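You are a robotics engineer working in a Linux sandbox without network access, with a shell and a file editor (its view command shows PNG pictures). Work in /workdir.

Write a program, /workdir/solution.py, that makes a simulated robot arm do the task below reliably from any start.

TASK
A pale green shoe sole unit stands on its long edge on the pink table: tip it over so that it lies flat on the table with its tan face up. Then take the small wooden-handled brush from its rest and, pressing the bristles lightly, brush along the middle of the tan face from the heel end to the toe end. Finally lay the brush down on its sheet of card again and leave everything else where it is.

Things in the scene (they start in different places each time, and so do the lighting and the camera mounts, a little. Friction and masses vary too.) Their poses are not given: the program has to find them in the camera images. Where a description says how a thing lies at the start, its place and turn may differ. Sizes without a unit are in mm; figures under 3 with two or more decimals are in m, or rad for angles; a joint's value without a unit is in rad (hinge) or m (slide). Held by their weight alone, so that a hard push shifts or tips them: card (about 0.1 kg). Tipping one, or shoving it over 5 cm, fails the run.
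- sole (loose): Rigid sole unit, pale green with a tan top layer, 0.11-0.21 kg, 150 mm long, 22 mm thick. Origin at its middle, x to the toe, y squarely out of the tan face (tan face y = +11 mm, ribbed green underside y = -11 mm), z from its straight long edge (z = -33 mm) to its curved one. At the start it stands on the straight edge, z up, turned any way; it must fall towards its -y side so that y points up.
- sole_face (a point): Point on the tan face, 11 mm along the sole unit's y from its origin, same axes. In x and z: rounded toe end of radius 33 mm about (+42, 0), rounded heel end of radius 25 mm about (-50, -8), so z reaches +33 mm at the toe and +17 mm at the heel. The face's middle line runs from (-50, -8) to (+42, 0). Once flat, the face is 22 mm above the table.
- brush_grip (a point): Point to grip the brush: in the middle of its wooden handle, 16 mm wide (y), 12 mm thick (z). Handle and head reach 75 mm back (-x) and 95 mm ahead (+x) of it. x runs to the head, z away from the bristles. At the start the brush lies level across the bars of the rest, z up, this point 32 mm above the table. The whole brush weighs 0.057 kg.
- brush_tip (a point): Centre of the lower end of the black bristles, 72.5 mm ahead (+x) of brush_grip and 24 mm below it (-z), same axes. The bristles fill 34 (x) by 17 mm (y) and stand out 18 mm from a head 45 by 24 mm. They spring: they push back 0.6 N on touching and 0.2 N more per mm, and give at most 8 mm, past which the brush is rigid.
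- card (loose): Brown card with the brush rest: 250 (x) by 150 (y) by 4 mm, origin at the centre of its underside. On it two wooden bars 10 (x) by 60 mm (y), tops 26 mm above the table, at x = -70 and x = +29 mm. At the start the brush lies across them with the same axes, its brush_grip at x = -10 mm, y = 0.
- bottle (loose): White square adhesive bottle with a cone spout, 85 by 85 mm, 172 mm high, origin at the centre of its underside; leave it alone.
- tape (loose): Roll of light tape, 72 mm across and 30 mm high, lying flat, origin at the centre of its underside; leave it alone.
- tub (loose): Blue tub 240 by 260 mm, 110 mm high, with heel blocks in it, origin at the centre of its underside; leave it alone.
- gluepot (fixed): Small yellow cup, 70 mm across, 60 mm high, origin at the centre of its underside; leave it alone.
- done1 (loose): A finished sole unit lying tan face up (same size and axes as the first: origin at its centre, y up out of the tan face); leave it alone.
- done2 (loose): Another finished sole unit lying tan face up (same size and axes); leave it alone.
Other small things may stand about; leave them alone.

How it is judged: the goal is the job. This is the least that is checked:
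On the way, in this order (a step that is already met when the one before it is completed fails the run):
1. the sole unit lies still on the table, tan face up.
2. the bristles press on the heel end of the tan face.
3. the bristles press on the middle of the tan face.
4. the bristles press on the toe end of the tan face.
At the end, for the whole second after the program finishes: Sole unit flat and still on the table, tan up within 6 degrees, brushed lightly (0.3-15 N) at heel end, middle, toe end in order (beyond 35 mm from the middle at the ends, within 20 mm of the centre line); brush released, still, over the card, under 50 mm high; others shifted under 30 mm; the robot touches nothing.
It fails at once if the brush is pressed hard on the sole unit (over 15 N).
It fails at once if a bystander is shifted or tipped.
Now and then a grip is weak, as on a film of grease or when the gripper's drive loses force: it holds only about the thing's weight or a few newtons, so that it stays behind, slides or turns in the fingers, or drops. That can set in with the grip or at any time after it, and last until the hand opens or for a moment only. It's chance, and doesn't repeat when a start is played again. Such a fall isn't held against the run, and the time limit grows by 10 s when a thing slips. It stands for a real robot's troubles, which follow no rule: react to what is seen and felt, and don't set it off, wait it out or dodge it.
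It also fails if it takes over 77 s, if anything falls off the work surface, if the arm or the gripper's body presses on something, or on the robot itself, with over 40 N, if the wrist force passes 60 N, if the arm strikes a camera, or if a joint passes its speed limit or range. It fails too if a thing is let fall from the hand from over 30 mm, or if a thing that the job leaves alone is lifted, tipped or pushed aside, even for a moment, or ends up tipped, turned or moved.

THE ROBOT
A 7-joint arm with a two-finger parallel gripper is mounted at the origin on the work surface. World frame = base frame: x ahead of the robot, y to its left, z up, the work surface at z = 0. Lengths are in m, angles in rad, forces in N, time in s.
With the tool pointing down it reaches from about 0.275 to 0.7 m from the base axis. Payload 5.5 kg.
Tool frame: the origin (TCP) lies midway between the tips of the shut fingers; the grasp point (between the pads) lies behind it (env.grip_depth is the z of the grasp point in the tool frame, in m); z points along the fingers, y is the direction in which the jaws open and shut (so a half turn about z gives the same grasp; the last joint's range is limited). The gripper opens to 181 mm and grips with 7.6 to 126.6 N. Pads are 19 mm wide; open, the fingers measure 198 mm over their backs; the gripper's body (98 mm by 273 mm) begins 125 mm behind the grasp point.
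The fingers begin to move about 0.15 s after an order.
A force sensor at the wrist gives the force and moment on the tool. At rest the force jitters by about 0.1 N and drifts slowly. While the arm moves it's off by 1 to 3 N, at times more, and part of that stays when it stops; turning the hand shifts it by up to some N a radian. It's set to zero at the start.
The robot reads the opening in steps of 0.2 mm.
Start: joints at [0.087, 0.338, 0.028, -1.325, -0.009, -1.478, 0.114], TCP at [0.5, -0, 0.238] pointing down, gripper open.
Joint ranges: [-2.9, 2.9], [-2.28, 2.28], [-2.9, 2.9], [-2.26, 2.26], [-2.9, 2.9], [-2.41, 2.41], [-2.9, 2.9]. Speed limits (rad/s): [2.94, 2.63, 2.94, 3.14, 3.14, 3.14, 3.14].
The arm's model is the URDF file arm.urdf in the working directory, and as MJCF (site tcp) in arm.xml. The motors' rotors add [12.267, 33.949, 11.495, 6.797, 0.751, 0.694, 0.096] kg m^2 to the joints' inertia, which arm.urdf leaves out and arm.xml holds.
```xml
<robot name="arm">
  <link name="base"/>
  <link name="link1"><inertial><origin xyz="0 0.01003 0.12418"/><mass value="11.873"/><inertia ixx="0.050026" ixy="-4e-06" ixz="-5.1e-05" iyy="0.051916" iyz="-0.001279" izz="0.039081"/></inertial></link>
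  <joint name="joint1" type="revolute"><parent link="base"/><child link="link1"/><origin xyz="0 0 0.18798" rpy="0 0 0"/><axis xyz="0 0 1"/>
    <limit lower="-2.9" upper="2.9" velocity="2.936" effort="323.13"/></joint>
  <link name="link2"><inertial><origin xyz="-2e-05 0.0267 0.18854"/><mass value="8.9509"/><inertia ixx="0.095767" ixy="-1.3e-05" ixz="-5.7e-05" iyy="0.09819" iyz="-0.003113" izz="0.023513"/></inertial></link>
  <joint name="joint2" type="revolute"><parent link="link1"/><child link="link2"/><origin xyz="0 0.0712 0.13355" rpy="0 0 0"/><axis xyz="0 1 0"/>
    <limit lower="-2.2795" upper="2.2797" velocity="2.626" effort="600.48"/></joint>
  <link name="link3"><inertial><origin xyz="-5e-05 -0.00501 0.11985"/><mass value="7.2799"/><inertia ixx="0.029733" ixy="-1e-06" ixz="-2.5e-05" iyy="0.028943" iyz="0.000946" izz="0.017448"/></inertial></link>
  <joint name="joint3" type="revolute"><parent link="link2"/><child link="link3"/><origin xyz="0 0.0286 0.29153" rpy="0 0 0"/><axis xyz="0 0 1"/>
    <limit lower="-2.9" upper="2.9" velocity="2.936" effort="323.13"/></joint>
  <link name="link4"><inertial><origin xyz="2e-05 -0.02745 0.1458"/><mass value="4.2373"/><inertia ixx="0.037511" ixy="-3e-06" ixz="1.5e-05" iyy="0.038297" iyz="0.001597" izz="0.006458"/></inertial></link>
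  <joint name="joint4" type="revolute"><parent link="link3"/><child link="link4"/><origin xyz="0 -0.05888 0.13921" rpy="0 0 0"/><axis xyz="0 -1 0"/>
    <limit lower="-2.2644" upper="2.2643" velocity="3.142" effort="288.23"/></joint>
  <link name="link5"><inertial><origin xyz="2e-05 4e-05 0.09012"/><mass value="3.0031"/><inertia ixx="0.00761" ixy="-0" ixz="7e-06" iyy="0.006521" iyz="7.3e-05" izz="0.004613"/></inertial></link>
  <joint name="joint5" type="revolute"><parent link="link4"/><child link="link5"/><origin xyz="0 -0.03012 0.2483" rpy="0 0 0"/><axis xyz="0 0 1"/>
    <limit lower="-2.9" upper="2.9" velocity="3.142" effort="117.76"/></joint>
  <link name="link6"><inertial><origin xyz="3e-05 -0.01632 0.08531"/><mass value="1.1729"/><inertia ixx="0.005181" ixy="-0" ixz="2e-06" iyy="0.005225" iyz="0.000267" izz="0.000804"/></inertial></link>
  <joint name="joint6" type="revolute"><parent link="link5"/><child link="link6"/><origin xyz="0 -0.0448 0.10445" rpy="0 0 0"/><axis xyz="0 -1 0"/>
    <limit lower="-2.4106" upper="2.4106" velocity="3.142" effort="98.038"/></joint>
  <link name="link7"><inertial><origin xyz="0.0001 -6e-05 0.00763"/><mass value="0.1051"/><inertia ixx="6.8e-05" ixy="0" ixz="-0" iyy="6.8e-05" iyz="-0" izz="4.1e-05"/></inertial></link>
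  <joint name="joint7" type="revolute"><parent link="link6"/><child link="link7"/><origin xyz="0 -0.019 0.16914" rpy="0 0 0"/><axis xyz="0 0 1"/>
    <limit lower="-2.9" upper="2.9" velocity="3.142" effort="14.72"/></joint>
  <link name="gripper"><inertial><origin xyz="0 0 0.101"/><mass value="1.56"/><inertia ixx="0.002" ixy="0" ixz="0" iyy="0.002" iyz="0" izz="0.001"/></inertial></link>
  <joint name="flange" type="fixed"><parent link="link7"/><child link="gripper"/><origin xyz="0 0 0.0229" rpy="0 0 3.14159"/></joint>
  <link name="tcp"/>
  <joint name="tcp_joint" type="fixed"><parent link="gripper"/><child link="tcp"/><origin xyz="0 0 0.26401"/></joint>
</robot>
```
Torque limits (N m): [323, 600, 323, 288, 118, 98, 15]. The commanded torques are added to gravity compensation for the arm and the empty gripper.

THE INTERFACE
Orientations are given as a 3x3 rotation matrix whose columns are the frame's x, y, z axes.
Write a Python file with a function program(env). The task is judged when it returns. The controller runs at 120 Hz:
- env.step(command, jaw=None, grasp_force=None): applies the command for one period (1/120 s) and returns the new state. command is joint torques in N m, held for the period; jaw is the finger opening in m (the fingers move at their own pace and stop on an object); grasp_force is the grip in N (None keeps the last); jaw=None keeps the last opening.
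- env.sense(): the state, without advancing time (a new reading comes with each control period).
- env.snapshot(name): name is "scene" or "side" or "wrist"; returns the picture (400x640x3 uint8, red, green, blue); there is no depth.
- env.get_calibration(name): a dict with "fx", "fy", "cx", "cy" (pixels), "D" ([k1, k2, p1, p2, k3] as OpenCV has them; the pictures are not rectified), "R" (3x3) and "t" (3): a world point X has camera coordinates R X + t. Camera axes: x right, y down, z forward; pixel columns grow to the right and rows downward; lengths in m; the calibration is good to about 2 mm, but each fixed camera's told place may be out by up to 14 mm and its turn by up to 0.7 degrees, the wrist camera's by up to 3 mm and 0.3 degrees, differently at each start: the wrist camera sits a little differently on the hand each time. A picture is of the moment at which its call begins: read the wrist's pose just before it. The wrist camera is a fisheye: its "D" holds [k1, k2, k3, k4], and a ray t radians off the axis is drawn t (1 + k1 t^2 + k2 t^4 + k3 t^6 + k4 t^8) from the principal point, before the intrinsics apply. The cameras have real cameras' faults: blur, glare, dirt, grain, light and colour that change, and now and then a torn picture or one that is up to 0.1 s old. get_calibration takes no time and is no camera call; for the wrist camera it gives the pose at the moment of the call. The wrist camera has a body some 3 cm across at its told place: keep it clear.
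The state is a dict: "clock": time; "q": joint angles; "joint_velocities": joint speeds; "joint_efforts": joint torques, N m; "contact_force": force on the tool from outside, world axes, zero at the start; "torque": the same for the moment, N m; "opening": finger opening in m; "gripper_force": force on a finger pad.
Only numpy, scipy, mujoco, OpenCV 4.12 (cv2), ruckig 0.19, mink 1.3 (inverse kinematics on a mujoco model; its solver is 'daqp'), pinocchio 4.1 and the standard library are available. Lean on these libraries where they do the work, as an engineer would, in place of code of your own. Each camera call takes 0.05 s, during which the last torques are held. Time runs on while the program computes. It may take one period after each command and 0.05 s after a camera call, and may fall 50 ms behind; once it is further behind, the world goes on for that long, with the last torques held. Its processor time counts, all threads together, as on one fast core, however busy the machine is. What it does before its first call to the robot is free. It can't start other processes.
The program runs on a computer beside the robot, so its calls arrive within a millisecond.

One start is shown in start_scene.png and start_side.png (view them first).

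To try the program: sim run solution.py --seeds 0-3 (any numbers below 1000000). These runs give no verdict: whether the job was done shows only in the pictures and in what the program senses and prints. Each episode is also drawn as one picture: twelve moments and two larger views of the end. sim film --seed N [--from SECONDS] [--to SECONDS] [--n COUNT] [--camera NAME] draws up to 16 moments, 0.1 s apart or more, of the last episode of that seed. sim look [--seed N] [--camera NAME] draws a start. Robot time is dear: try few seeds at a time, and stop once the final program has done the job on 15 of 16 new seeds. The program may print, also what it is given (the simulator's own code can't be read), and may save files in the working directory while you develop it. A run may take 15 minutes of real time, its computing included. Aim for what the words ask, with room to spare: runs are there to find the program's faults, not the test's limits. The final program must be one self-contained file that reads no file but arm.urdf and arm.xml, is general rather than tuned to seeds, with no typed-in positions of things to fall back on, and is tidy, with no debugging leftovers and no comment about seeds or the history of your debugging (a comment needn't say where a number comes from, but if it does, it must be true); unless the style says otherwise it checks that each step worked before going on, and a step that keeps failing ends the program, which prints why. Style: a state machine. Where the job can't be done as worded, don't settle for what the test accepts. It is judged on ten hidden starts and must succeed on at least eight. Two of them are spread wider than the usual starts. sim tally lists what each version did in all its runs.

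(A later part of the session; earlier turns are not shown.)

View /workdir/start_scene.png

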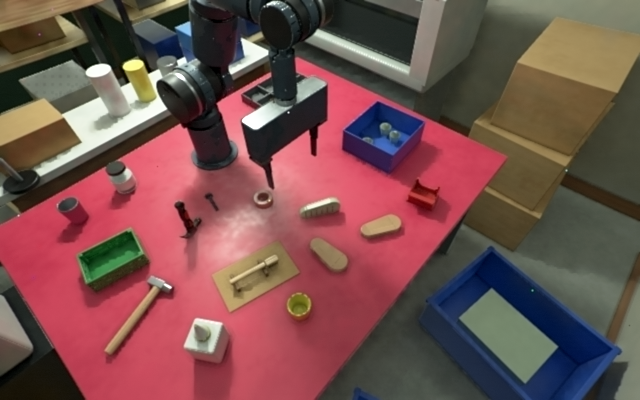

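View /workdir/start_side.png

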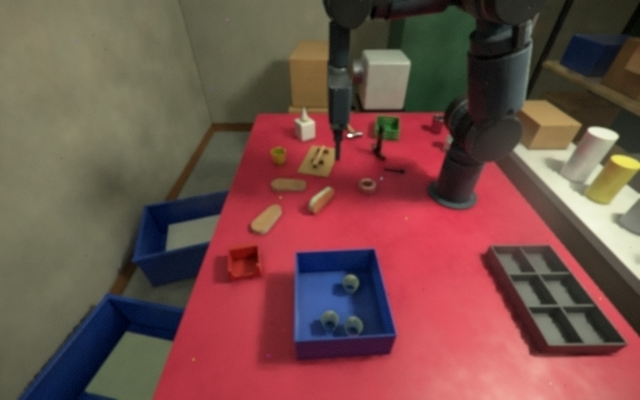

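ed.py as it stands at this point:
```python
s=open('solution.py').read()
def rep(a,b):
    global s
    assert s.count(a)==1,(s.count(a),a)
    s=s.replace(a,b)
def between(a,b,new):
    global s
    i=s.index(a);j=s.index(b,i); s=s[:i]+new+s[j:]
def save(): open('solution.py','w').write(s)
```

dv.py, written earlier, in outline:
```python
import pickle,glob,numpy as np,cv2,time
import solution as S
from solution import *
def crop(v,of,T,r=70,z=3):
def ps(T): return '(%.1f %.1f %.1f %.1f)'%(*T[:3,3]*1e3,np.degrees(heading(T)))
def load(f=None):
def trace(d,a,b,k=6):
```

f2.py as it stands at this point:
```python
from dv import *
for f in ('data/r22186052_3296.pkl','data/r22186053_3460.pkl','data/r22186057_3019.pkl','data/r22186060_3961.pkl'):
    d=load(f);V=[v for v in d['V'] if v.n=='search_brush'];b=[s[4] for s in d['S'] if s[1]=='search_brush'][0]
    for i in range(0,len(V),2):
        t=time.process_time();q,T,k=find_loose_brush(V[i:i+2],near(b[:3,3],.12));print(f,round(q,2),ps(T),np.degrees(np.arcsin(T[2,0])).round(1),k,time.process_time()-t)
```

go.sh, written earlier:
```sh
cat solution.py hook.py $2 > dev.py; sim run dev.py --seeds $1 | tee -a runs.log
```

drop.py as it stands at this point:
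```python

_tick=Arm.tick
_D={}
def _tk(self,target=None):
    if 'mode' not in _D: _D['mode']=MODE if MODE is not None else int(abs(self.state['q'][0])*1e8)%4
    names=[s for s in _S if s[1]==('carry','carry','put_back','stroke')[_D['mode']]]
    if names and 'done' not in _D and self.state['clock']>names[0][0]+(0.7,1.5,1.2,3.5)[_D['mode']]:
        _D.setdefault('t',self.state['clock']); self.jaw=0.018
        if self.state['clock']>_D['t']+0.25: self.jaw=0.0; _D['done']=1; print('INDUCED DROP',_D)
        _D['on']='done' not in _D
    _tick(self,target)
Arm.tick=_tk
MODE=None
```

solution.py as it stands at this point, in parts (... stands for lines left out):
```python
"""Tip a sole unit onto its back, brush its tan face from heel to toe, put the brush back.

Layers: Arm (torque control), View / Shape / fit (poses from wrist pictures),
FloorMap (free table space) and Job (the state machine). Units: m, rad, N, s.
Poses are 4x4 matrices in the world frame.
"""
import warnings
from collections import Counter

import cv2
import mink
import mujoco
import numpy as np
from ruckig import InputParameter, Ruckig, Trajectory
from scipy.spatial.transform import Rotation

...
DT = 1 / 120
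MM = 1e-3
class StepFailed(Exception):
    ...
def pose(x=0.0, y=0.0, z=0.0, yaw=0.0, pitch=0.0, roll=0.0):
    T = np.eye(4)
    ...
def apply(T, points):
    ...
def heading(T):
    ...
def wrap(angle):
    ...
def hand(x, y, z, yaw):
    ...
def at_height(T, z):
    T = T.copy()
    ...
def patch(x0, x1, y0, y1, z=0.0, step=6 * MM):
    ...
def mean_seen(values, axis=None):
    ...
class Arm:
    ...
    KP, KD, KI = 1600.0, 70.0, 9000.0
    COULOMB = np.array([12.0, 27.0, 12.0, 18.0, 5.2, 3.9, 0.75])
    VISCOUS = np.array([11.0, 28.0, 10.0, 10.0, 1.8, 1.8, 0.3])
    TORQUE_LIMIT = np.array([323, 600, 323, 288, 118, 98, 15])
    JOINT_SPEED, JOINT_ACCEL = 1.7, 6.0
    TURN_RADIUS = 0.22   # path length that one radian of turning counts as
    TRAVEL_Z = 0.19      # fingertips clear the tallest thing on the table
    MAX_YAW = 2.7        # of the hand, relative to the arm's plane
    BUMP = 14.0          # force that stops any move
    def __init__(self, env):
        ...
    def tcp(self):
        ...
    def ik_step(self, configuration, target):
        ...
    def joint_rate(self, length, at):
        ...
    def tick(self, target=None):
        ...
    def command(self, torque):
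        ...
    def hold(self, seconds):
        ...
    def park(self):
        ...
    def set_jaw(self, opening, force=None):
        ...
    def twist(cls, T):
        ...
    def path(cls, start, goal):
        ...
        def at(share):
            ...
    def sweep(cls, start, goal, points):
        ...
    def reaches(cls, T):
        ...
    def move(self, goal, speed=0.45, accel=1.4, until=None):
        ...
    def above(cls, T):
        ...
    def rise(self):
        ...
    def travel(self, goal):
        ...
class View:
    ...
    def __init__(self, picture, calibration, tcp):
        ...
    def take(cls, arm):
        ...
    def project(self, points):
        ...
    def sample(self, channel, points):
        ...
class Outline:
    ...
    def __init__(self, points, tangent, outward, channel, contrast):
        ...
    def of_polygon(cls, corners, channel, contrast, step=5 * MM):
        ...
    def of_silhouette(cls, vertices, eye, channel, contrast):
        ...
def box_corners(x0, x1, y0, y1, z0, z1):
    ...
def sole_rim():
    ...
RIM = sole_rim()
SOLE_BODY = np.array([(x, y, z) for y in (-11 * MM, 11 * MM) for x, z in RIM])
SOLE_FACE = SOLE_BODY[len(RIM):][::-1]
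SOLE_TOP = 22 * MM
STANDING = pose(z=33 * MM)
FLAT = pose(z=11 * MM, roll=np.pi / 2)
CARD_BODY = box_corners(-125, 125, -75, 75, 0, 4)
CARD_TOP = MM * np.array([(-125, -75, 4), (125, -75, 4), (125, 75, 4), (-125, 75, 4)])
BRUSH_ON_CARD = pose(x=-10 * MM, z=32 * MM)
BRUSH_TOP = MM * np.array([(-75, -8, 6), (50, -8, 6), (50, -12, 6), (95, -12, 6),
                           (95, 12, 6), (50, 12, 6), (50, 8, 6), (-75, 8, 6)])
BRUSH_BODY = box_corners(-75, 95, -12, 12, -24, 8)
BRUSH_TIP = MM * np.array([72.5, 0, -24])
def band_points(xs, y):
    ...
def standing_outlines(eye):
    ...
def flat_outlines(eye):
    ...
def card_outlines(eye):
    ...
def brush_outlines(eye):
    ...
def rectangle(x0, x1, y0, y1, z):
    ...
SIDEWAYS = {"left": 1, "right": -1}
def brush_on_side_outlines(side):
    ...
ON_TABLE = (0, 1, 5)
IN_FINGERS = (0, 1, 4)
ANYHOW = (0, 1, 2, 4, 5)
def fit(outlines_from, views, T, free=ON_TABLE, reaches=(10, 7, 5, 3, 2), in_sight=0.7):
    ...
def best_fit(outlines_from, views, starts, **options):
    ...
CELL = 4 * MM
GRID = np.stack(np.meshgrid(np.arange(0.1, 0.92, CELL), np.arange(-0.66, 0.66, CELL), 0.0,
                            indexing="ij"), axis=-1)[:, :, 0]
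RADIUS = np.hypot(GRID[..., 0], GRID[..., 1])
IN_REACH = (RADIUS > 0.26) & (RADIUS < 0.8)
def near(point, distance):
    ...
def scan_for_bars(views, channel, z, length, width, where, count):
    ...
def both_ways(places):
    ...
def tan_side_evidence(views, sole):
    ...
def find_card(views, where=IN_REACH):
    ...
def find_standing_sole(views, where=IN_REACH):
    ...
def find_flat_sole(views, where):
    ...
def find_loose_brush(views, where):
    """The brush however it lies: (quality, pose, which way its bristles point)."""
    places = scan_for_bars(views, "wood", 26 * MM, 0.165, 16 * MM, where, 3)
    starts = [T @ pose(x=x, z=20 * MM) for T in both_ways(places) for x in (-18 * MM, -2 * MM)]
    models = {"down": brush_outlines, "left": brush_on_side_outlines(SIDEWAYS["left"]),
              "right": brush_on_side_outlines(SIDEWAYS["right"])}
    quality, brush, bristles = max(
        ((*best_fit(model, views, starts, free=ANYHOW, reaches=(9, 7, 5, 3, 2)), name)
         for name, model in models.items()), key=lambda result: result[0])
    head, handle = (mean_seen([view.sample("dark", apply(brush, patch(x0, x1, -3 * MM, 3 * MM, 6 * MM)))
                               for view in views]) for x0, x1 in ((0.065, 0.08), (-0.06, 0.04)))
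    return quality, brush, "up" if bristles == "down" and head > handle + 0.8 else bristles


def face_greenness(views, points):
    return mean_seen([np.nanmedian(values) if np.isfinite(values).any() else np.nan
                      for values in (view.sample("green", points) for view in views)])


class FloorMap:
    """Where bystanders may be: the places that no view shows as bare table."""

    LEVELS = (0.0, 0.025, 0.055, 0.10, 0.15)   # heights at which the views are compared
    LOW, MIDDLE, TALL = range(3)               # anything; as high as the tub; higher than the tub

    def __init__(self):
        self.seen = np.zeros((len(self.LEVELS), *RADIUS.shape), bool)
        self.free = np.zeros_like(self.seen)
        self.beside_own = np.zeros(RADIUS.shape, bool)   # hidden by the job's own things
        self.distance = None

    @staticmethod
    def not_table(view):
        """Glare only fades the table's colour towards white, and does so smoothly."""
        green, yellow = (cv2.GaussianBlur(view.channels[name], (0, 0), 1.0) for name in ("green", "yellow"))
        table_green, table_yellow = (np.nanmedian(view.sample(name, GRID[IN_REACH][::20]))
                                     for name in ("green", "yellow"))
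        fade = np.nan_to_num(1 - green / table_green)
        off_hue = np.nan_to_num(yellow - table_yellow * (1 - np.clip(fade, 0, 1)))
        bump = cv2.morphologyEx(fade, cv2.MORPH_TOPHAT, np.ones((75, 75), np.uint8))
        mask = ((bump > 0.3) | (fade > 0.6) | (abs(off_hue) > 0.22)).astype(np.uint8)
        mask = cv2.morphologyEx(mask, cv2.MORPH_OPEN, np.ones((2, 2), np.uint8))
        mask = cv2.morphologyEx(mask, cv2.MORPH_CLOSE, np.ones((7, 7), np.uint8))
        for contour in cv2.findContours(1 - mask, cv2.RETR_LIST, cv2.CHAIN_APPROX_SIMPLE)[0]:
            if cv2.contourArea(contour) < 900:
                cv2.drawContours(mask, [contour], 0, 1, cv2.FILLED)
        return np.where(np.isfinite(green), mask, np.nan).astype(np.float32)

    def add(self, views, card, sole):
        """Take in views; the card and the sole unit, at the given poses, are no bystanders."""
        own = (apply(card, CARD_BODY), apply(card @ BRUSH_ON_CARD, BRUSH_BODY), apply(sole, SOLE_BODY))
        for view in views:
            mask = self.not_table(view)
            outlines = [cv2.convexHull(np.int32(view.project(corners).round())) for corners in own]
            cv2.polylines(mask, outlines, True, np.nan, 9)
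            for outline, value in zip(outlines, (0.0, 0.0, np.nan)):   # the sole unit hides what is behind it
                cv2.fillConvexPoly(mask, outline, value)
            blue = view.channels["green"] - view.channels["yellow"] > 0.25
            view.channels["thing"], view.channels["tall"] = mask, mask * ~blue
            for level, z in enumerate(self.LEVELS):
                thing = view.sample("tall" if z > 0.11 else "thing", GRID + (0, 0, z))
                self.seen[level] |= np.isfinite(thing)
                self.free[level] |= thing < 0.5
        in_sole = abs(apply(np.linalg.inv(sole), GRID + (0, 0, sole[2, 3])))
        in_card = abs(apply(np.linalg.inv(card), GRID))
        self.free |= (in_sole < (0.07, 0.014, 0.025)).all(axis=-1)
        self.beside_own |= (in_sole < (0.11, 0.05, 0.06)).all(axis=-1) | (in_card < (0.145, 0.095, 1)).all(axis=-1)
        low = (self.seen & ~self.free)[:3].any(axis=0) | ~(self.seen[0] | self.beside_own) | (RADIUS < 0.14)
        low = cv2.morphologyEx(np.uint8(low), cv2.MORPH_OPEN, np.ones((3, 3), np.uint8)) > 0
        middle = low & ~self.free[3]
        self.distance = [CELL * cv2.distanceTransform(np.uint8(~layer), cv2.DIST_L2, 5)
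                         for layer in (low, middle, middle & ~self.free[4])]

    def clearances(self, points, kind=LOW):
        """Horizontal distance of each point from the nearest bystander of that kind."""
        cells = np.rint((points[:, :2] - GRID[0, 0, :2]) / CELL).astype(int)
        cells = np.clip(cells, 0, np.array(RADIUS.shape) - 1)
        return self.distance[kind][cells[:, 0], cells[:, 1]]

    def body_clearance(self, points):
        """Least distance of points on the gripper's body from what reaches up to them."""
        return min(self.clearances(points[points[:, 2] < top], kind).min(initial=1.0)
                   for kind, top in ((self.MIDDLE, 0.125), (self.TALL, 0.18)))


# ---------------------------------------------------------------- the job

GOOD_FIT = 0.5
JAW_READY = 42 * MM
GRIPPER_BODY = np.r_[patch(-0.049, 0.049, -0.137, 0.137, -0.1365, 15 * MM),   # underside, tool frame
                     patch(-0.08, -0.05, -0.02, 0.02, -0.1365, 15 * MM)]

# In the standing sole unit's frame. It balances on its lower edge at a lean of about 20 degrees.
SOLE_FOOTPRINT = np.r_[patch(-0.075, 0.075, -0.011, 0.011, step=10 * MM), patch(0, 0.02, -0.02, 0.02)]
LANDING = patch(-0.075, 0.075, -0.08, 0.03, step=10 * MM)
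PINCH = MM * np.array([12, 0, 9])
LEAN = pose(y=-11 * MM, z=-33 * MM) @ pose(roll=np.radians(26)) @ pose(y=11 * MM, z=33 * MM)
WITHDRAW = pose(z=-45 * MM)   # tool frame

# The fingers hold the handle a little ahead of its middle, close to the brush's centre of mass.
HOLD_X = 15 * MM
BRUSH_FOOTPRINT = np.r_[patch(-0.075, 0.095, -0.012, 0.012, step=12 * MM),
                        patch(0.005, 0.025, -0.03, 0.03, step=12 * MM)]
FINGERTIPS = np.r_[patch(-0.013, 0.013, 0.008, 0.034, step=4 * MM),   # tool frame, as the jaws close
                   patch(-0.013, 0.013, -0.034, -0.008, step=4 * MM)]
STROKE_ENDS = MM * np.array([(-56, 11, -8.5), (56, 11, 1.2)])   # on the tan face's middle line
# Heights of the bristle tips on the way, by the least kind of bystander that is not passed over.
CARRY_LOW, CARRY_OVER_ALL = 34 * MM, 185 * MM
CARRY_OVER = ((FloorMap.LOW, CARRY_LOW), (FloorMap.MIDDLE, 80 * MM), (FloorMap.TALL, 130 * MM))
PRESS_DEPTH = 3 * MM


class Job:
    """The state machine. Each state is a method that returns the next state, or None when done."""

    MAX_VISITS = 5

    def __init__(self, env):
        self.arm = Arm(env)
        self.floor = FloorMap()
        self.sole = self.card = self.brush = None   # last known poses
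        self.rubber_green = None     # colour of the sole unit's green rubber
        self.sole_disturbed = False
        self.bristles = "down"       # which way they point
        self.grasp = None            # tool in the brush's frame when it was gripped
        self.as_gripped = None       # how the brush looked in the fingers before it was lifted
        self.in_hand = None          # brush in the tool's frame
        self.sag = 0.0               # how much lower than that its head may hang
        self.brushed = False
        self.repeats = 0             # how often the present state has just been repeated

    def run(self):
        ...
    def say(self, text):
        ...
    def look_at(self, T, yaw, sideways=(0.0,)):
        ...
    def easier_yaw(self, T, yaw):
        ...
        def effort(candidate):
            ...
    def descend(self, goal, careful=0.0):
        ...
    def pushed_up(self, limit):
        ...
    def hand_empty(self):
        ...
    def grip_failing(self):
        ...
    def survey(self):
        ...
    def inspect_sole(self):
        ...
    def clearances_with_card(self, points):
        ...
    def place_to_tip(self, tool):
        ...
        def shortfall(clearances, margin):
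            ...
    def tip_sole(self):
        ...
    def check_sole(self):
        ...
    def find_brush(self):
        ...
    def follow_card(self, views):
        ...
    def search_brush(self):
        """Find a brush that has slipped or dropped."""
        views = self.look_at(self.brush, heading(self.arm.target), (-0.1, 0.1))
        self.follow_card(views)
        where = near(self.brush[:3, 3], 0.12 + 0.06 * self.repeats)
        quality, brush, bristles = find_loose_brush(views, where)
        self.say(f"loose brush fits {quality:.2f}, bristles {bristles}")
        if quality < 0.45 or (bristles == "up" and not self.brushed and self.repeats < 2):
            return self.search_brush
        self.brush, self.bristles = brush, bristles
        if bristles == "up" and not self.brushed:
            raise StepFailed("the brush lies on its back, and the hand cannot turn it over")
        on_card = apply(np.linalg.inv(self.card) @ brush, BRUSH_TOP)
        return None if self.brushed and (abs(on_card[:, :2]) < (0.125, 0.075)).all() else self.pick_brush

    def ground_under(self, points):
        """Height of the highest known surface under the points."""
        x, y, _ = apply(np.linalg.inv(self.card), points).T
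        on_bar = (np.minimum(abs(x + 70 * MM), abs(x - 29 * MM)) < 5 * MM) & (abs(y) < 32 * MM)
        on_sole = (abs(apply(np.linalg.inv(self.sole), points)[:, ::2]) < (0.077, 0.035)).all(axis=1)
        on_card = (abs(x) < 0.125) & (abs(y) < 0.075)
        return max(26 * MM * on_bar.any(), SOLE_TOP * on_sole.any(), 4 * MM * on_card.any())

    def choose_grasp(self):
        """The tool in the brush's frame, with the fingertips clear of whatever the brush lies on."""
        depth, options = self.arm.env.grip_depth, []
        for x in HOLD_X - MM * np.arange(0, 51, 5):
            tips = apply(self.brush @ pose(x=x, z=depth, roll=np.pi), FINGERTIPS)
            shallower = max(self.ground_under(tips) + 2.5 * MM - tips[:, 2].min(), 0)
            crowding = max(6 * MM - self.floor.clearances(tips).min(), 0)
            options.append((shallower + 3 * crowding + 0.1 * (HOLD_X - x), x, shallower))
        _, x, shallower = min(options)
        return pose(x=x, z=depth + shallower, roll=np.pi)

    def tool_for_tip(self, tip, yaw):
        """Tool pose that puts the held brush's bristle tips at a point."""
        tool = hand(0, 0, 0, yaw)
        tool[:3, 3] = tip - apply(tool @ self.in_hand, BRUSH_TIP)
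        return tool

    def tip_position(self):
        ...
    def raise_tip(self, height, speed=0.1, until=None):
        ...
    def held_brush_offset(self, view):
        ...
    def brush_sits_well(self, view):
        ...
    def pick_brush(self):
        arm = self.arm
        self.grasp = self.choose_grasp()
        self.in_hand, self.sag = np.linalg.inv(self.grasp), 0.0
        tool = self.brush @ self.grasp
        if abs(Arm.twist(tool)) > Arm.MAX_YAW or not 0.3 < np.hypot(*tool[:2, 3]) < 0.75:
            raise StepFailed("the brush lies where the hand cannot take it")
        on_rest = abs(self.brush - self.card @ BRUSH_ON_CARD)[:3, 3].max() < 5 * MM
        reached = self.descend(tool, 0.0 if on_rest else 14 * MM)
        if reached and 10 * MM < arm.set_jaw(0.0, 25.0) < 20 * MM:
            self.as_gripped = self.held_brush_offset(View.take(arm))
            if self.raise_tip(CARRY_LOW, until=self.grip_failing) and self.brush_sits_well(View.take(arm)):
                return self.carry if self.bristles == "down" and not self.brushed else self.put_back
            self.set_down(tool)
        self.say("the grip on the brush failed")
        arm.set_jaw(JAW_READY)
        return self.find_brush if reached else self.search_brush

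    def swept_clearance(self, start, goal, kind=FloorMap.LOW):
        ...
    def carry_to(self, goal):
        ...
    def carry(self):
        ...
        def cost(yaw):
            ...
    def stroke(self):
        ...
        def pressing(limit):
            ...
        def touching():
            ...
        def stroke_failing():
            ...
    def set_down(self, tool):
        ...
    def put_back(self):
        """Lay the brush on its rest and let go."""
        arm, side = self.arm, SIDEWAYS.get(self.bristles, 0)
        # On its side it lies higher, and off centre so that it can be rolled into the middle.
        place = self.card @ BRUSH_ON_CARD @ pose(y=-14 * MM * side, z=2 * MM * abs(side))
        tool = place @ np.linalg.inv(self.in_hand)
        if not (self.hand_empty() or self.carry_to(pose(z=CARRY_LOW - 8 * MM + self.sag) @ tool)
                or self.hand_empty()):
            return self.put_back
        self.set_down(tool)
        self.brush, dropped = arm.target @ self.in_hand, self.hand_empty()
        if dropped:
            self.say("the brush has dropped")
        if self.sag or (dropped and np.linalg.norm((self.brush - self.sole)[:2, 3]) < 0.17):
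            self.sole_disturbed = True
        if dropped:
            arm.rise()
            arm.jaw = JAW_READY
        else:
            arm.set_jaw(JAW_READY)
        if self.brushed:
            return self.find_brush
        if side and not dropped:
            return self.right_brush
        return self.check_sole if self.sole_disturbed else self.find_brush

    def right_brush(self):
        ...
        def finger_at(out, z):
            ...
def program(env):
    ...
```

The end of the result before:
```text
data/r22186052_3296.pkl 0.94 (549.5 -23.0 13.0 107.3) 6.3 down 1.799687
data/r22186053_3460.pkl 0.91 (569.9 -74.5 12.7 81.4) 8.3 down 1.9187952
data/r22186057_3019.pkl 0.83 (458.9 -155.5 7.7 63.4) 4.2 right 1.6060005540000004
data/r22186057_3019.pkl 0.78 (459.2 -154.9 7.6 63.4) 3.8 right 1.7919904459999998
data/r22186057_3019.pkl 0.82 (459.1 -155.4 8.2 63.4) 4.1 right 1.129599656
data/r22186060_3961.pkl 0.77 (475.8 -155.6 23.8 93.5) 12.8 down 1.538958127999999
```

```bash
cd /workdir; python3 - <<'E'
from ed import *
rep('''    return quality, brush, "up" if''','''    brush = pose(z=3 * MM) @ brush   # its sides are about as bright as its top, so the outline fits too low
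    return quality, brush, "up" if''')
save()
E
sed -i "s/_D\['t'\]+0.25/_D['t']+0.45/" drop.py; sh go.sh 101,102,104,105 drop.py | grep -v -e survey -e inspect -e "fits .*turned"
```

```text
seed 101: ran (63.13 s, 3.05 s of it while the program computed)
  peaks (forces smoothed over 0.04 s; joint_speed as a share of its limit): {'wrist_N': 3.34, 'joint_speed': 0.51}
  printed:
    data/r22237445_3019.pkl
      4.9 s  card fits 0.80, standing sole unit 0.71
      8.1 s  tip_sole
      8.1 s  tipping it 25 mm away, turned by -30 deg, cost 0.06
     14.8 s  check_sole
     16.9 s  flat sole unit fits 0.76, redder than its rubber by 0.30
     16.9 s  find_brush
     18.4 s  brush on its rest fits 0.94
     18.4 s  pick_brush
     22.3 s  held brush fits 0.76, slid -1.0 mm, droops +3 deg
     22.3 s  carry
    INDUCED DROP {'mode': 1, 't': 23.7, 'on': True, 'done': 1}
     24.5 s  put_back
     24.5 s  the brush has dropped
     25.3 s  check_sole
     26.4 s  flat sole unit fits 0.72, redder than its rubber by 0.30
     26.4 s  find_brush
     26.4 s  search_brush
     29.1 s  loose brush fits 0.81, bristles right
     29.1 s  pick_brush
     33.9 s  the grip on the brush failed
     34.5 s  find_brush
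     34.5 s  search_brush
     38.0 s  loose brush fits 0.84, bristles right
     38.0 s  pick_brush
     42.7 s  the grip on the brush failed
     43.3 s  find_brush
     43.3 s  search_brush
     46.8 s  loose brush fits 0.83, bristles right
     46.8 s  pick_brush
     51.4 s  the grip on the brush failed
     52.0 s  find_brush
     52.0 s  search_brush
     55.5 s  loose brush fits 0.84, bristles right
     55.5 s  pick_brush
     60.1 s  the grip on the brush failed
     60.8 s  giving up: find_brush was tried 5 times without success
seed 102: ran (56.18 s, 1.93 s of it while the program computed)
  peaks (forces smoothed over 0.04 s; joint_speed as a share of its limit): {'wrist_N': 2.79, 'joint_speed': 0.51}
  printed:
    data/r22237454_3961.pkl
      4.6 s  card fits 0.69, standing sole unit 0.74
      8.1 s  tip_sole
      8.1 s  tipping it 25 mm away, turned by 0 deg, cost 0.02
     14.2 s  check_sole
     16.4 s  flat sole unit fits 0.97, redder than its rubber by 0.30
     16.4 s  find_brush
     18.1 s  brush on its rest fits 0.78
     18.1 s  pick_brush
     22.1 s  held brush fits 0.35, slid +0.8 mm, droops +8 deg
     22.1 s  carry
     25.2 s  held brush fits 0.60, slid +2.8 mm, droops +6 deg
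     25.2 s  stroke
    INDUCED DROP {'mode': 3, 't': 28.5667, 'on': True, 'done': 1}
     29.6 s  bristle tips at 18.9 mm; heel 1.5 N, middle 0.0 N, toe 0.0 N; sole unit moved 0 mm
     29.6 s  put_back
     29.6 s  the brush has dropped
     30.4 s  check_sole
     31.5 s  flat sole unit fits 0.91, redder than its rubber by 0.27
     31.5 s  find_brush
     31.5 s  search_brush
     33.8 s  loose brush fits 0.71, bristles down
     33.8 s  pick_brush
     39.9 s  held brush fits 0.51, slid +3.8 mm, droops +5 deg
     39.9 s  carry
     41.2 s  held brush fits 0.44, slid -1.8 mm, droops -5 deg
     41.2 s  stroke
     48.3 s  held brush fits 0.88, slid -1.0 mm, droops -3 deg
     48.3 s  bristle tips at 14.3 mm; heel 1.5 N, middle 1.7 N, toe 1.7 N; sole unit moved 1 mm
     48.3 s  put_back
     52.8 s  find_brush
     54.7 s  brush on its rest fits 0.77
     54.7 s  done
seed 104: ran (39.48 s, 1.57 s of it while the program computed)
  peaks (forces smoothed over 0.04 s; joint_speed as a share of its limit): {'wrist_N': 2.49, 'joint_speed': 0.54}
  printed:
    data/r22237507_9472.pkl
      4.7 s  card fits 0.79, standing sole unit 0.73
      8.1 s  tip_sole
      8.1 s  tipping it 56 mm away, turned by 0 deg, cost 0.06
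     14.6 s  check_sole
     16.8 s  flat sole unit fits 0.95, redder than its rubber by 0.31
     16.8 s  find_brush
     18.4 s  brush on its rest fits 0.81
     18.4 s  pick_brush
     22.3 s  held brush fits 0.64, slid -1.0 mm, droops +5 deg
     22.3 s  carry
     25.1 s  held brush fits 0.62, slid +0.1 mm, droops -3 deg
     25.1 s  stroke
     31.8 s  held brush fits 0.83, slid +0.2 mm, droops -6 deg
     31.8 s  bristle tips at 18.4 mm; heel 1.5 N, middle 1.3 N, toe 1.4 N; sole unit moved 3 mm
     31.8 s  put_back
    INDUCED DROP {'mode': 2, 't': 32.8917, 'on': True, 'done': 1}
     33.6 s  the brush has dropped
     34.4 s  find_brush
     35.4 s  brush on its rest fits 0.16
     35.4 s  search_brush
     38.0 s  loose brush fits 0.86, bristles down
     38.0 s  done
seed 105: ran (61.53 s, 1.98 s of it while the program computed)
  peaks (forces smoothed over 0.04 s; joint_speed as a share of its limit): {'wrist_N': 2.51, 'joint_speed': 0.54}
  printed:
    data/r22237484_6173.pkl
      4.8 s  card fits 0.82, standing sole unit 0.71
      8.0 s  tip_sole
      8.0 s  tipping it 0 mm away, turned by 0 deg, cost 0.00
     13.7 s  check_sole
     15.7 s  flat sole unit fits 0.87, redder than its rubber by 0.22
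     15.7 s  find_brush
     18.0 s  brush on its rest fits 0.93
     18.0 s  pick_brush
     21.2 s  the grip on the brush failed
     21.7 s  find_brush
     23.6 s  brush on its rest fits 0.93
     23.6 s  pick_brush
     27.5 s  held brush fits 0.95, slid -0.2 mm, droops -0 deg
     27.5 s  carry
     30.4 s  held brush fits 0.89, slid -0.1 mm, droops -3 deg
     30.4 s  stroke
    INDUCED DROP {'mode': 3, 't': 33.8167, 'on': True, 'done': 1}
     34.8 s  bristle tips at 18.4 mm; heel 1.5 N, middle 0.0 N, toe 0.0 N; sole unit moved 2 mm
     34.8 s  put_back
     34.8 s  the brush has dropped
     35.6 s  check_sole
     36.7 s  flat sole unit fits 0.79, redder than its rubber by 0.24
     36.7 s  find_brush
     36.7 s  search_brush
     39.3 s  loose brush fits 0.83, bristles down
     39.3 s  pick_brush
     45.5 s  held brush fits 0.85, slid +2.0 mm, droops -3 deg
     45.5 s  carry
     46.8 s  held brush fits 0.90, slid -0.8 mm, droops -5 deg
     46.8 s  stroke
     53.6 s  held brush fits 0.89, slid +0.7 mm, droops +1 deg
     53.6 s  bristle tips at 17.8 mm; heel 1.4 N, middle 1.7 N, toe 1.3 N; sole unit moved 3 mm
     53.6 s  put_back
     58.3 s  find_brush
     60.0 s  brush on its rest fits 0.92
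     60.0 s  done
seed 101 drawn, picture: /workdir/pics/film_20_101.png
seed 102 drawn, picture: /workdir/pics/film_20_102.png
seed 104 drawn, picture: /workdir/pics/film_20_104.png
seed 105 drawn, picture: /workdir/pics/film_20_105.png
4 run
```

```bash
cd /workdir; cat > f2.py <<'E'
from dv import *
a=load('data/r22237445_3019.pkl');trace(a,32.3,34,10)
br=[s[4] for s in a['S'] if s[1]=='pick_brush'][1];print(ps(br),br)
b=load('data/r22237507_9472.pkl')
r=[crop(v,brush_on_side_outlines(-1),br,90,2) for v in a['V'] if 26.5<v.t<37][:3]+[crop(b['V'][-1],brush_outlines,b['S'][-1][4],90,2)]
cv2.imwrite('m.png',np.hstack(r))
c=load('data/r22237484_6173.pkl');trace(c,20.3,21.3,10)
E
python3 f2.py
```

View /workdir/m.png

```text
32.35 F [-0.64 -0.36 -0.02] M [-0.099  0.027  0.001] op 42.0 gf 0.0 [ 474.7 -149.9   33.8] [-0.1 -0.3  0. ]
32.43 F [-0.73 -0.64 -0.11] M [-0.105  0.034  0.004] op 42.0 gf 0.0 [ 474.7 -149.6   33. ] [-0.  -0.1 -0. ]
32.51 F [-0.27 -0.29  0.1 ] M [-0.1    0.028  0.004] op 42.0 gf 0.0 [ 474.7 -149.5   32.1] [ 0.   0.1 -0. ]
32.60 F [-0.5  -0.64  0.1 ] M [-0.101  0.035  0.004] op 42.0 gf 0.0 [ 474.7 -149.5   31.3] [ 0.   0.1 -0. ]
32.68 F [-0.45 -0.76 -0.15] M [-0.107  0.036 -0.001] op 42.0 gf 0.0 [ 474.7 -149.5   30.5] [ 0.   0.1 -0. ]
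32.76 F [-0.47 -0.39 -0.14] M [-0.108  0.029  0.003] op 42.0 gf 0.0 [ 474.7 -149.6   29.6] [0. 0. 0.]
32.85 F [-0.5  -0.31  0.12] M [-0.107  0.033  0.004] op 42.0 gf 0.0 [ 474.7 -149.6   28.8] [ 0. -0. -0.]
32.93 F [-0.47 -0.48 -0.13] M [-0.108  0.027  0.006] op 42.0 gf 0.0 [ 474.7 -149.6   28. ] [-0. -0. -0.]
33.01 F [-0.31 -0.58 -0.24] M [-0.105  0.027  0.002] op 42.0 gf 0.0 [ 474.7 -149.7   27.1] [ 0.  -0.1  0. ]
33.10 F [-0.35 -0.55  0.18] M [-0.11   0.037  0.003] op 42.0 gf 0.0 [ 474.7 -149.6   26.3] [-0. -0. -0.]
33.18 F [-0.39 -0.46 -0.12] M [-0.1    0.032  0.004] op 42.0 gf 0.0 [ 474.8 -149.5   25.6] [ 0.   0.1 -0. ]
33.26 F [-0.49 -0.37  0.1 ] M [-0.1   0.03  0.  ] op 42.0 gf 0.0 [ 474.8 -149.5   25.5] [0.1 0.1 0.1]
33.35 F [-0.56 -0.4   0.08] M [-0.107  0.026  0.007] op 42.0 gf 0.0 [ 474.8 -149.5   25.5] [0.1 0.1 0.1]
33.43 F [-0.38 -0.32  0.08] M [-0.101  0.028  0.003] op 40.6 gf 0.0 [ 474.8 -149.5   25.5] [0.1 0.1 0.1]
33.51 F [-0.42 -0.41  0.05] M [-0.101  0.028  0.006] op 29.2 gf 0.0 [ 474.8 -149.5   25.5] [0.1 0.1 0.1]
33.60 F [-0.47 -0.33  0.04] M [-0.102  0.028 -0.   ] op 12.4 gf 0.0 [ 474.8 -149.5   25.5] [0.1 0.1 0.1]
33.68 F [-0.49 -0.4   0.11] M [-0.107  0.033  0.003] op 2.4 gf 0.0 [ 474.8 -149.5   25.5] [0.1 0.1 0.1]
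33.76 F [-0.43 -0.37  0.11] M [-0.098  0.026  0.007] op 0.6 gf 0.0 [ 474.8 -149.5   25.6] [0.1 0.1 0.1]
33.85 F [-0.42 -0.43  0.1 ] M [-0.106  0.027  0.004] op 0.5 gf 0.0 [ 474.8 -149.5   25.5] [0.1 0.1 0.1]
33.93 F [-0.45 -0.34  0.05] M [-0.106  0.032 -0.002] op 0.5 gf 0.0 [ 474.8 -149.5   25.6] [0.1 0.1 0.1]
(470.2 -162.8 11.3 71.2) [[ 0.321 -0.947 -0.021  0.47 ]
 [ 0.944  0.322 -0.071 -0.163]
 [ 0.074  0.003  0.997  0.011]
 [ 0.     0.     0.     1.   ]]
20.35 F [-0.41 -0.4   0.14] M [ 0.013 -0.001  0.013] op 42.0 gf 0.0 [ 537.3 -198.5   20.5] [0.  0.1 0. ]
20.43 F [-0.37 -0.29  0.04] M [ 0.016 -0.002  0.013] op 38.4 gf 0.0 [ 537.3 -198.5   20.5] [0.  0.1 0. ]
20.51 F [-0.55 -0.33  0.01] M [0.008 0.024 0.01 ] op 24.3 gf 0.0 [ 537.3 -198.5   20.5] [0.  0.1 0. ]
20.60 F [-0.23 -0.39  0.03] M [ 0.017 -0.027 -0.001] op 15.8 gf 25.0 [ 537.3 -198.5   20.5] [0.  0.1 0. ]
20.68 F [-0.32 -0.44 -0.1 ] M [ 0.009 -0.017  0.007] op 15.8 gf 25.0 [ 537.3 -198.5   20.5] [0.  0.1 0. ]
20.76 F [-0.37 -0.4  -0.11] M [ 0.013 -0.018  0.01 ] op 15.8 gf 25.0 [ 537.3 -198.5   20.5] [0.  0.1 0. ]
20.85 F [-0.3  -0.41  0.04] M [ 0.002 -0.014  0.012] op 15.8 gf 23.5 [ 537.3 -198.5   20.5] [0.  0.1 0. ]
21.01 F [-0.34 -0.4   0.14] M [ 0.013 -0.011  0.014] op 15.9 gf 10.6 [ 537.3 -198.5   20.5] [0.  0.1 0. ]
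21.11 F [-0.33 -0.48  0.06] M [ 0.005 -0.015  0.011] op 16.0 gf 8.0 [ 537.3 -198.5   20.5] [0.  0.1 0. ]
21.20 F [-0.31 -0.41  0.03] M [ 0.008 -0.01   0.014] op 16.0 gf 7.3 [ 537.3 -198.5   20.5] [0.  0.1 0. ]
```

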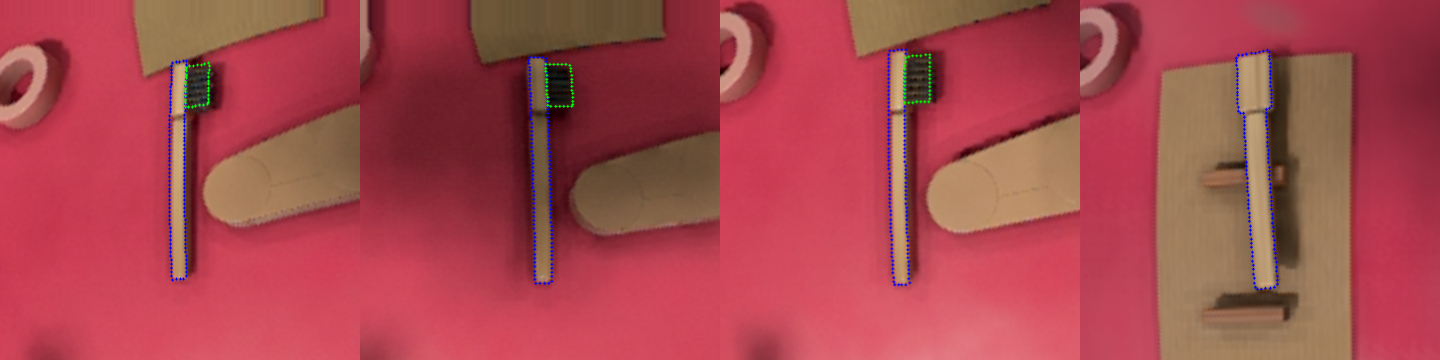

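```bash
cd /workdir; python3 - <<'E'
from ed import *
between("FINGERTIPS = ","STROKE_ENDS =",'''JAW_NARROW = 30 * MM
FINGERTIPS = np.r_[patch(-0.012, 0.012, 0.01, 0.026, step=4 * MM),   # tool frame, opened narrowly
                   patch(-0.012, 0.012, -0.026, -0.01, step=4 * MM)]
''')
rep('''        on_sole = (abs(apply(np.linalg.inv(self.sole), points)[:, ::2]) < (0.077, 0.035)).all(axis=1)
''','''        on_sole = any(cv2.pointPolygonTest(np.float32(RIM), (float(u), float(w)), False) >= 0
                      for u, _, w in apply(np.linalg.inv(self.sole), points))
''')
rep("SOLE_TOP * on_sole.any()","SOLE_TOP * on_sole")
between("        depth, options = ","    def tool_for_tip",'''        depth, options = self.arm.env.grip_depth, []
        for x, y in product(HOLD_X + MM * np.arange(-50, 21, 5), (0.0, -3 * MM, 3 * MM)):
            tips = apply(self.brush @ pose(x, y, depth, roll=np.pi), FINGERTIPS)
            shallower = max(self.ground_under(tips) + 2.5 * MM - tips[:, 2].min(), 0)
            if x > HOLD_X:   # on the rest, the fingertips will be over a bar
                shallower = max(shallower, 7.5 * MM)
            crowding = max(6 * MM - self.floor.clearances(tips).min(), 0)
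            options.append((shallower + 3 * crowding + 0.1 * abs(x - HOLD_X) + abs(y), x, y, shallower))
        _, x, y, shallower = min(options)
        return pose(x, y, depth + shallower, roll=np.pi)

''')
rep("from collections import Counter\n","from collections import Counter\nfrom itertools import product\n")
rep('''        self.grasp = self.choose_grasp()
        self.in_hand, self.sag = np.linalg.inv(self.grasp), 0.0
        tool = self.brush @ self.grasp
''','''        self.grasp = self.choose_grasp()
        tool = self.brush @ self.grasp
        self.grasp[1, 3] = 0.0   # the jaws centre the handle
        self.in_hand, self.sag, self.laid_down = np.linalg.inv(self.grasp), 0.0, False
''')
rep('''        reached = self.descend''','''        arm.jaw = JAW_READY if on_rest else JAW_NARROW
        reached = self.descend''')
rep('''        self.say("the grip on the brush failed")
        arm.set_jaw(JAW_READY)
''','''        self.say("the grip on the brush failed")
        arm.set_jaw(JAW_NARROW)
''')
rep('''        on_card = apply(np.linalg.inv(self.card) @ brush, BRUSH_TOP)
        return None if self.brushed and (abs(on_card[:, :2]) < (0.125, 0.075)).all() else self.pick_brush
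''','''        on_card = (abs(apply(np.linalg.inv(self.card) @ brush, BRUSH_TOP)[:, :2]) < (0.125, 0.075)).all()
        if self.brushed and on_card and (self.laid_down or self.arm.state["clock"] > LATEST_PICK):
            return None
        return self.pick_brush
''')
rep("PRESS_DEPTH = 3 * MM\n","PRESS_DEPTH = 3 * MM\nLATEST_PICK = 60.0   # after this time, a brush that has dropped onto the card stays where it is\n")
rep("        self.brushed = False\n","        self.brushed = self.laid_down = False\n")
rep('''        if dropped:
            self.say("the brush has dropped")
        if self.sag or (dropped and np.linalg.norm((self.brush - self.sole)[:2, 3]) < 0.17):
            self.sole_disturbed = True
        if dropped:
''','''        self.laid_down = not dropped
        if self.sag or (dropped and np.linalg.norm((self.brush - self.sole)[:2, 3]) < 0.17):
            self.sole_disturbed = True
        if dropped:
            self.say("the brush has dropped")
''')
rep("MAX_VISITS = 5","MAX_VISITS = 6")
save()
E
sh go.sh 101,104 drop.py | grep -v -e survey -e inspect -e "fits .*turned"
```

```text
seed 101: ran (65.0 s, 1.95 s of it while the program computed)
  peaks (forces smoothed over 0.04 s; joint_speed as a share of its limit): {'wrist_N': 3.64, 'joint_speed': 0.52}
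  printed:
    data/r22267454_3019.pkl
      4.8 s  card fits 0.80, standing sole unit 0.71
      7.7 s  tip_sole
      7.7 s  tipping it 25 mm away, turned by -30 deg, cost 0.06
     14.5 s  check_sole
     16.4 s  flat sole unit fits 0.79, redder than its rubber by 0.30
     16.4 s  find_brush
     17.9 s  brush on its rest fits 0.94
     17.9 s  pick_brush
     21.9 s  held brush fits 0.75, slid +0.4 mm, droops +9 deg
     21.9 s  carry
    INDUCED DROP {'mode': 1, 't': 23.2833, 'on': True, 'done': 1}
     24.0 s  put_back
     24.0 s  the brush has dropped
     24.8 s  check_sole
     26.0 s  flat sole unit fits 0.75, redder than its rubber by 0.30
     26.0 s  find_brush
     26.0 s  search_brush
     28.8 s  loose brush fits 0.84, bristles right
     28.8 s  pick_brush
     34.7 s  put_back
     38.8 s  right_brush
     42.0 s  find_brush
     43.9 s  brush on its rest fits 0.94
     43.9 s  pick_brush
     47.9 s  held brush fits 0.71, slid -1.9 mm, droops +1 deg
     47.9 s  carry
     50.5 s  held brush fits 0.71, slid +0.6 mm, droops -4 deg
     50.5 s  stroke
     57.1 s  held brush fits 0.46, slid +4.6 mm, droops +12 deg
     57.1 s  bristle tips at 18.7 mm; heel 1.4 N, middle 1.3 N, toe 1.4 N; sole unit moved 1 mm
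     57.1 s  put_back
     61.6 s  find_brush
     63.5 s  brush on its rest fits 0.91
     63.5 s  done
seed 104: ran (58.89 s, 1.8 s of it while the program computed)
  peaks (forces smoothed over 0.04 s; joint_speed as a share of its limit): {'wrist_N': 2.49, 'joint_speed': 0.54}
  printed:
    data/r22267445_9472.pkl
      4.8 s  card fits 0.79, standing sole unit 0.73
      8.2 s  tip_sole
      8.2 s  tipping it 56 mm away, turned by 0 deg, cost 0.06
     14.7 s  check_sole
     17.0 s  flat sole unit fits 0.95, redder than its rubber by 0.31
     17.0 s  find_brush
     18.5 s  brush on its rest fits 0.81
     18.5 s  pick_brush
     22.5 s  held brush fits 0.64, slid +4.1 mm, droops +20 deg
     24.9 s  the grip on the brush failed
     25.4 s  find_brush
     27.3 s  brush on its rest fits 0.83
     27.3 s  pick_brush
     31.2 s  held brush fits 0.67, slid -0.5 mm, droops +8 deg
     31.2 s  carry
     34.0 s  held brush fits 0.63, slid +0.4 mm, droops -1 deg
     34.0 s  stroke
     40.7 s  held brush fits 0.82, slid -0.4 mm, droops -4 deg
     40.7 s  bristle tips at 18.8 mm; heel 1.4 N, middle 1.1 N, toe 1.6 N; sole unit moved 3 mm
     40.7 s  put_back
    INDUCED DROP {'mode': 2, 't': 41.775, 'on': True, 'done': 1}
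     42.5 s  the brush has dropped
     43.3 s  find_brush
     44.3 s  brush on its rest fits 0.16
     44.3 s  search_brush
     46.9 s  loose brush fits 0.85, bristles down
     46.9 s  pick_brush
     52.6 s  held brush fits 0.67, slid -1.2 mm, droops +5 deg
     52.6 s  put_back
     55.5 s  find_brush
     57.4 s  brush on its rest fits 0.81
     57.4 s  done
seed 101 drawn, picture: /workdir/pics/film_22_101.png
seed 104 drawn, picture: /workdir/pics/film_22_104.png
2 run
```

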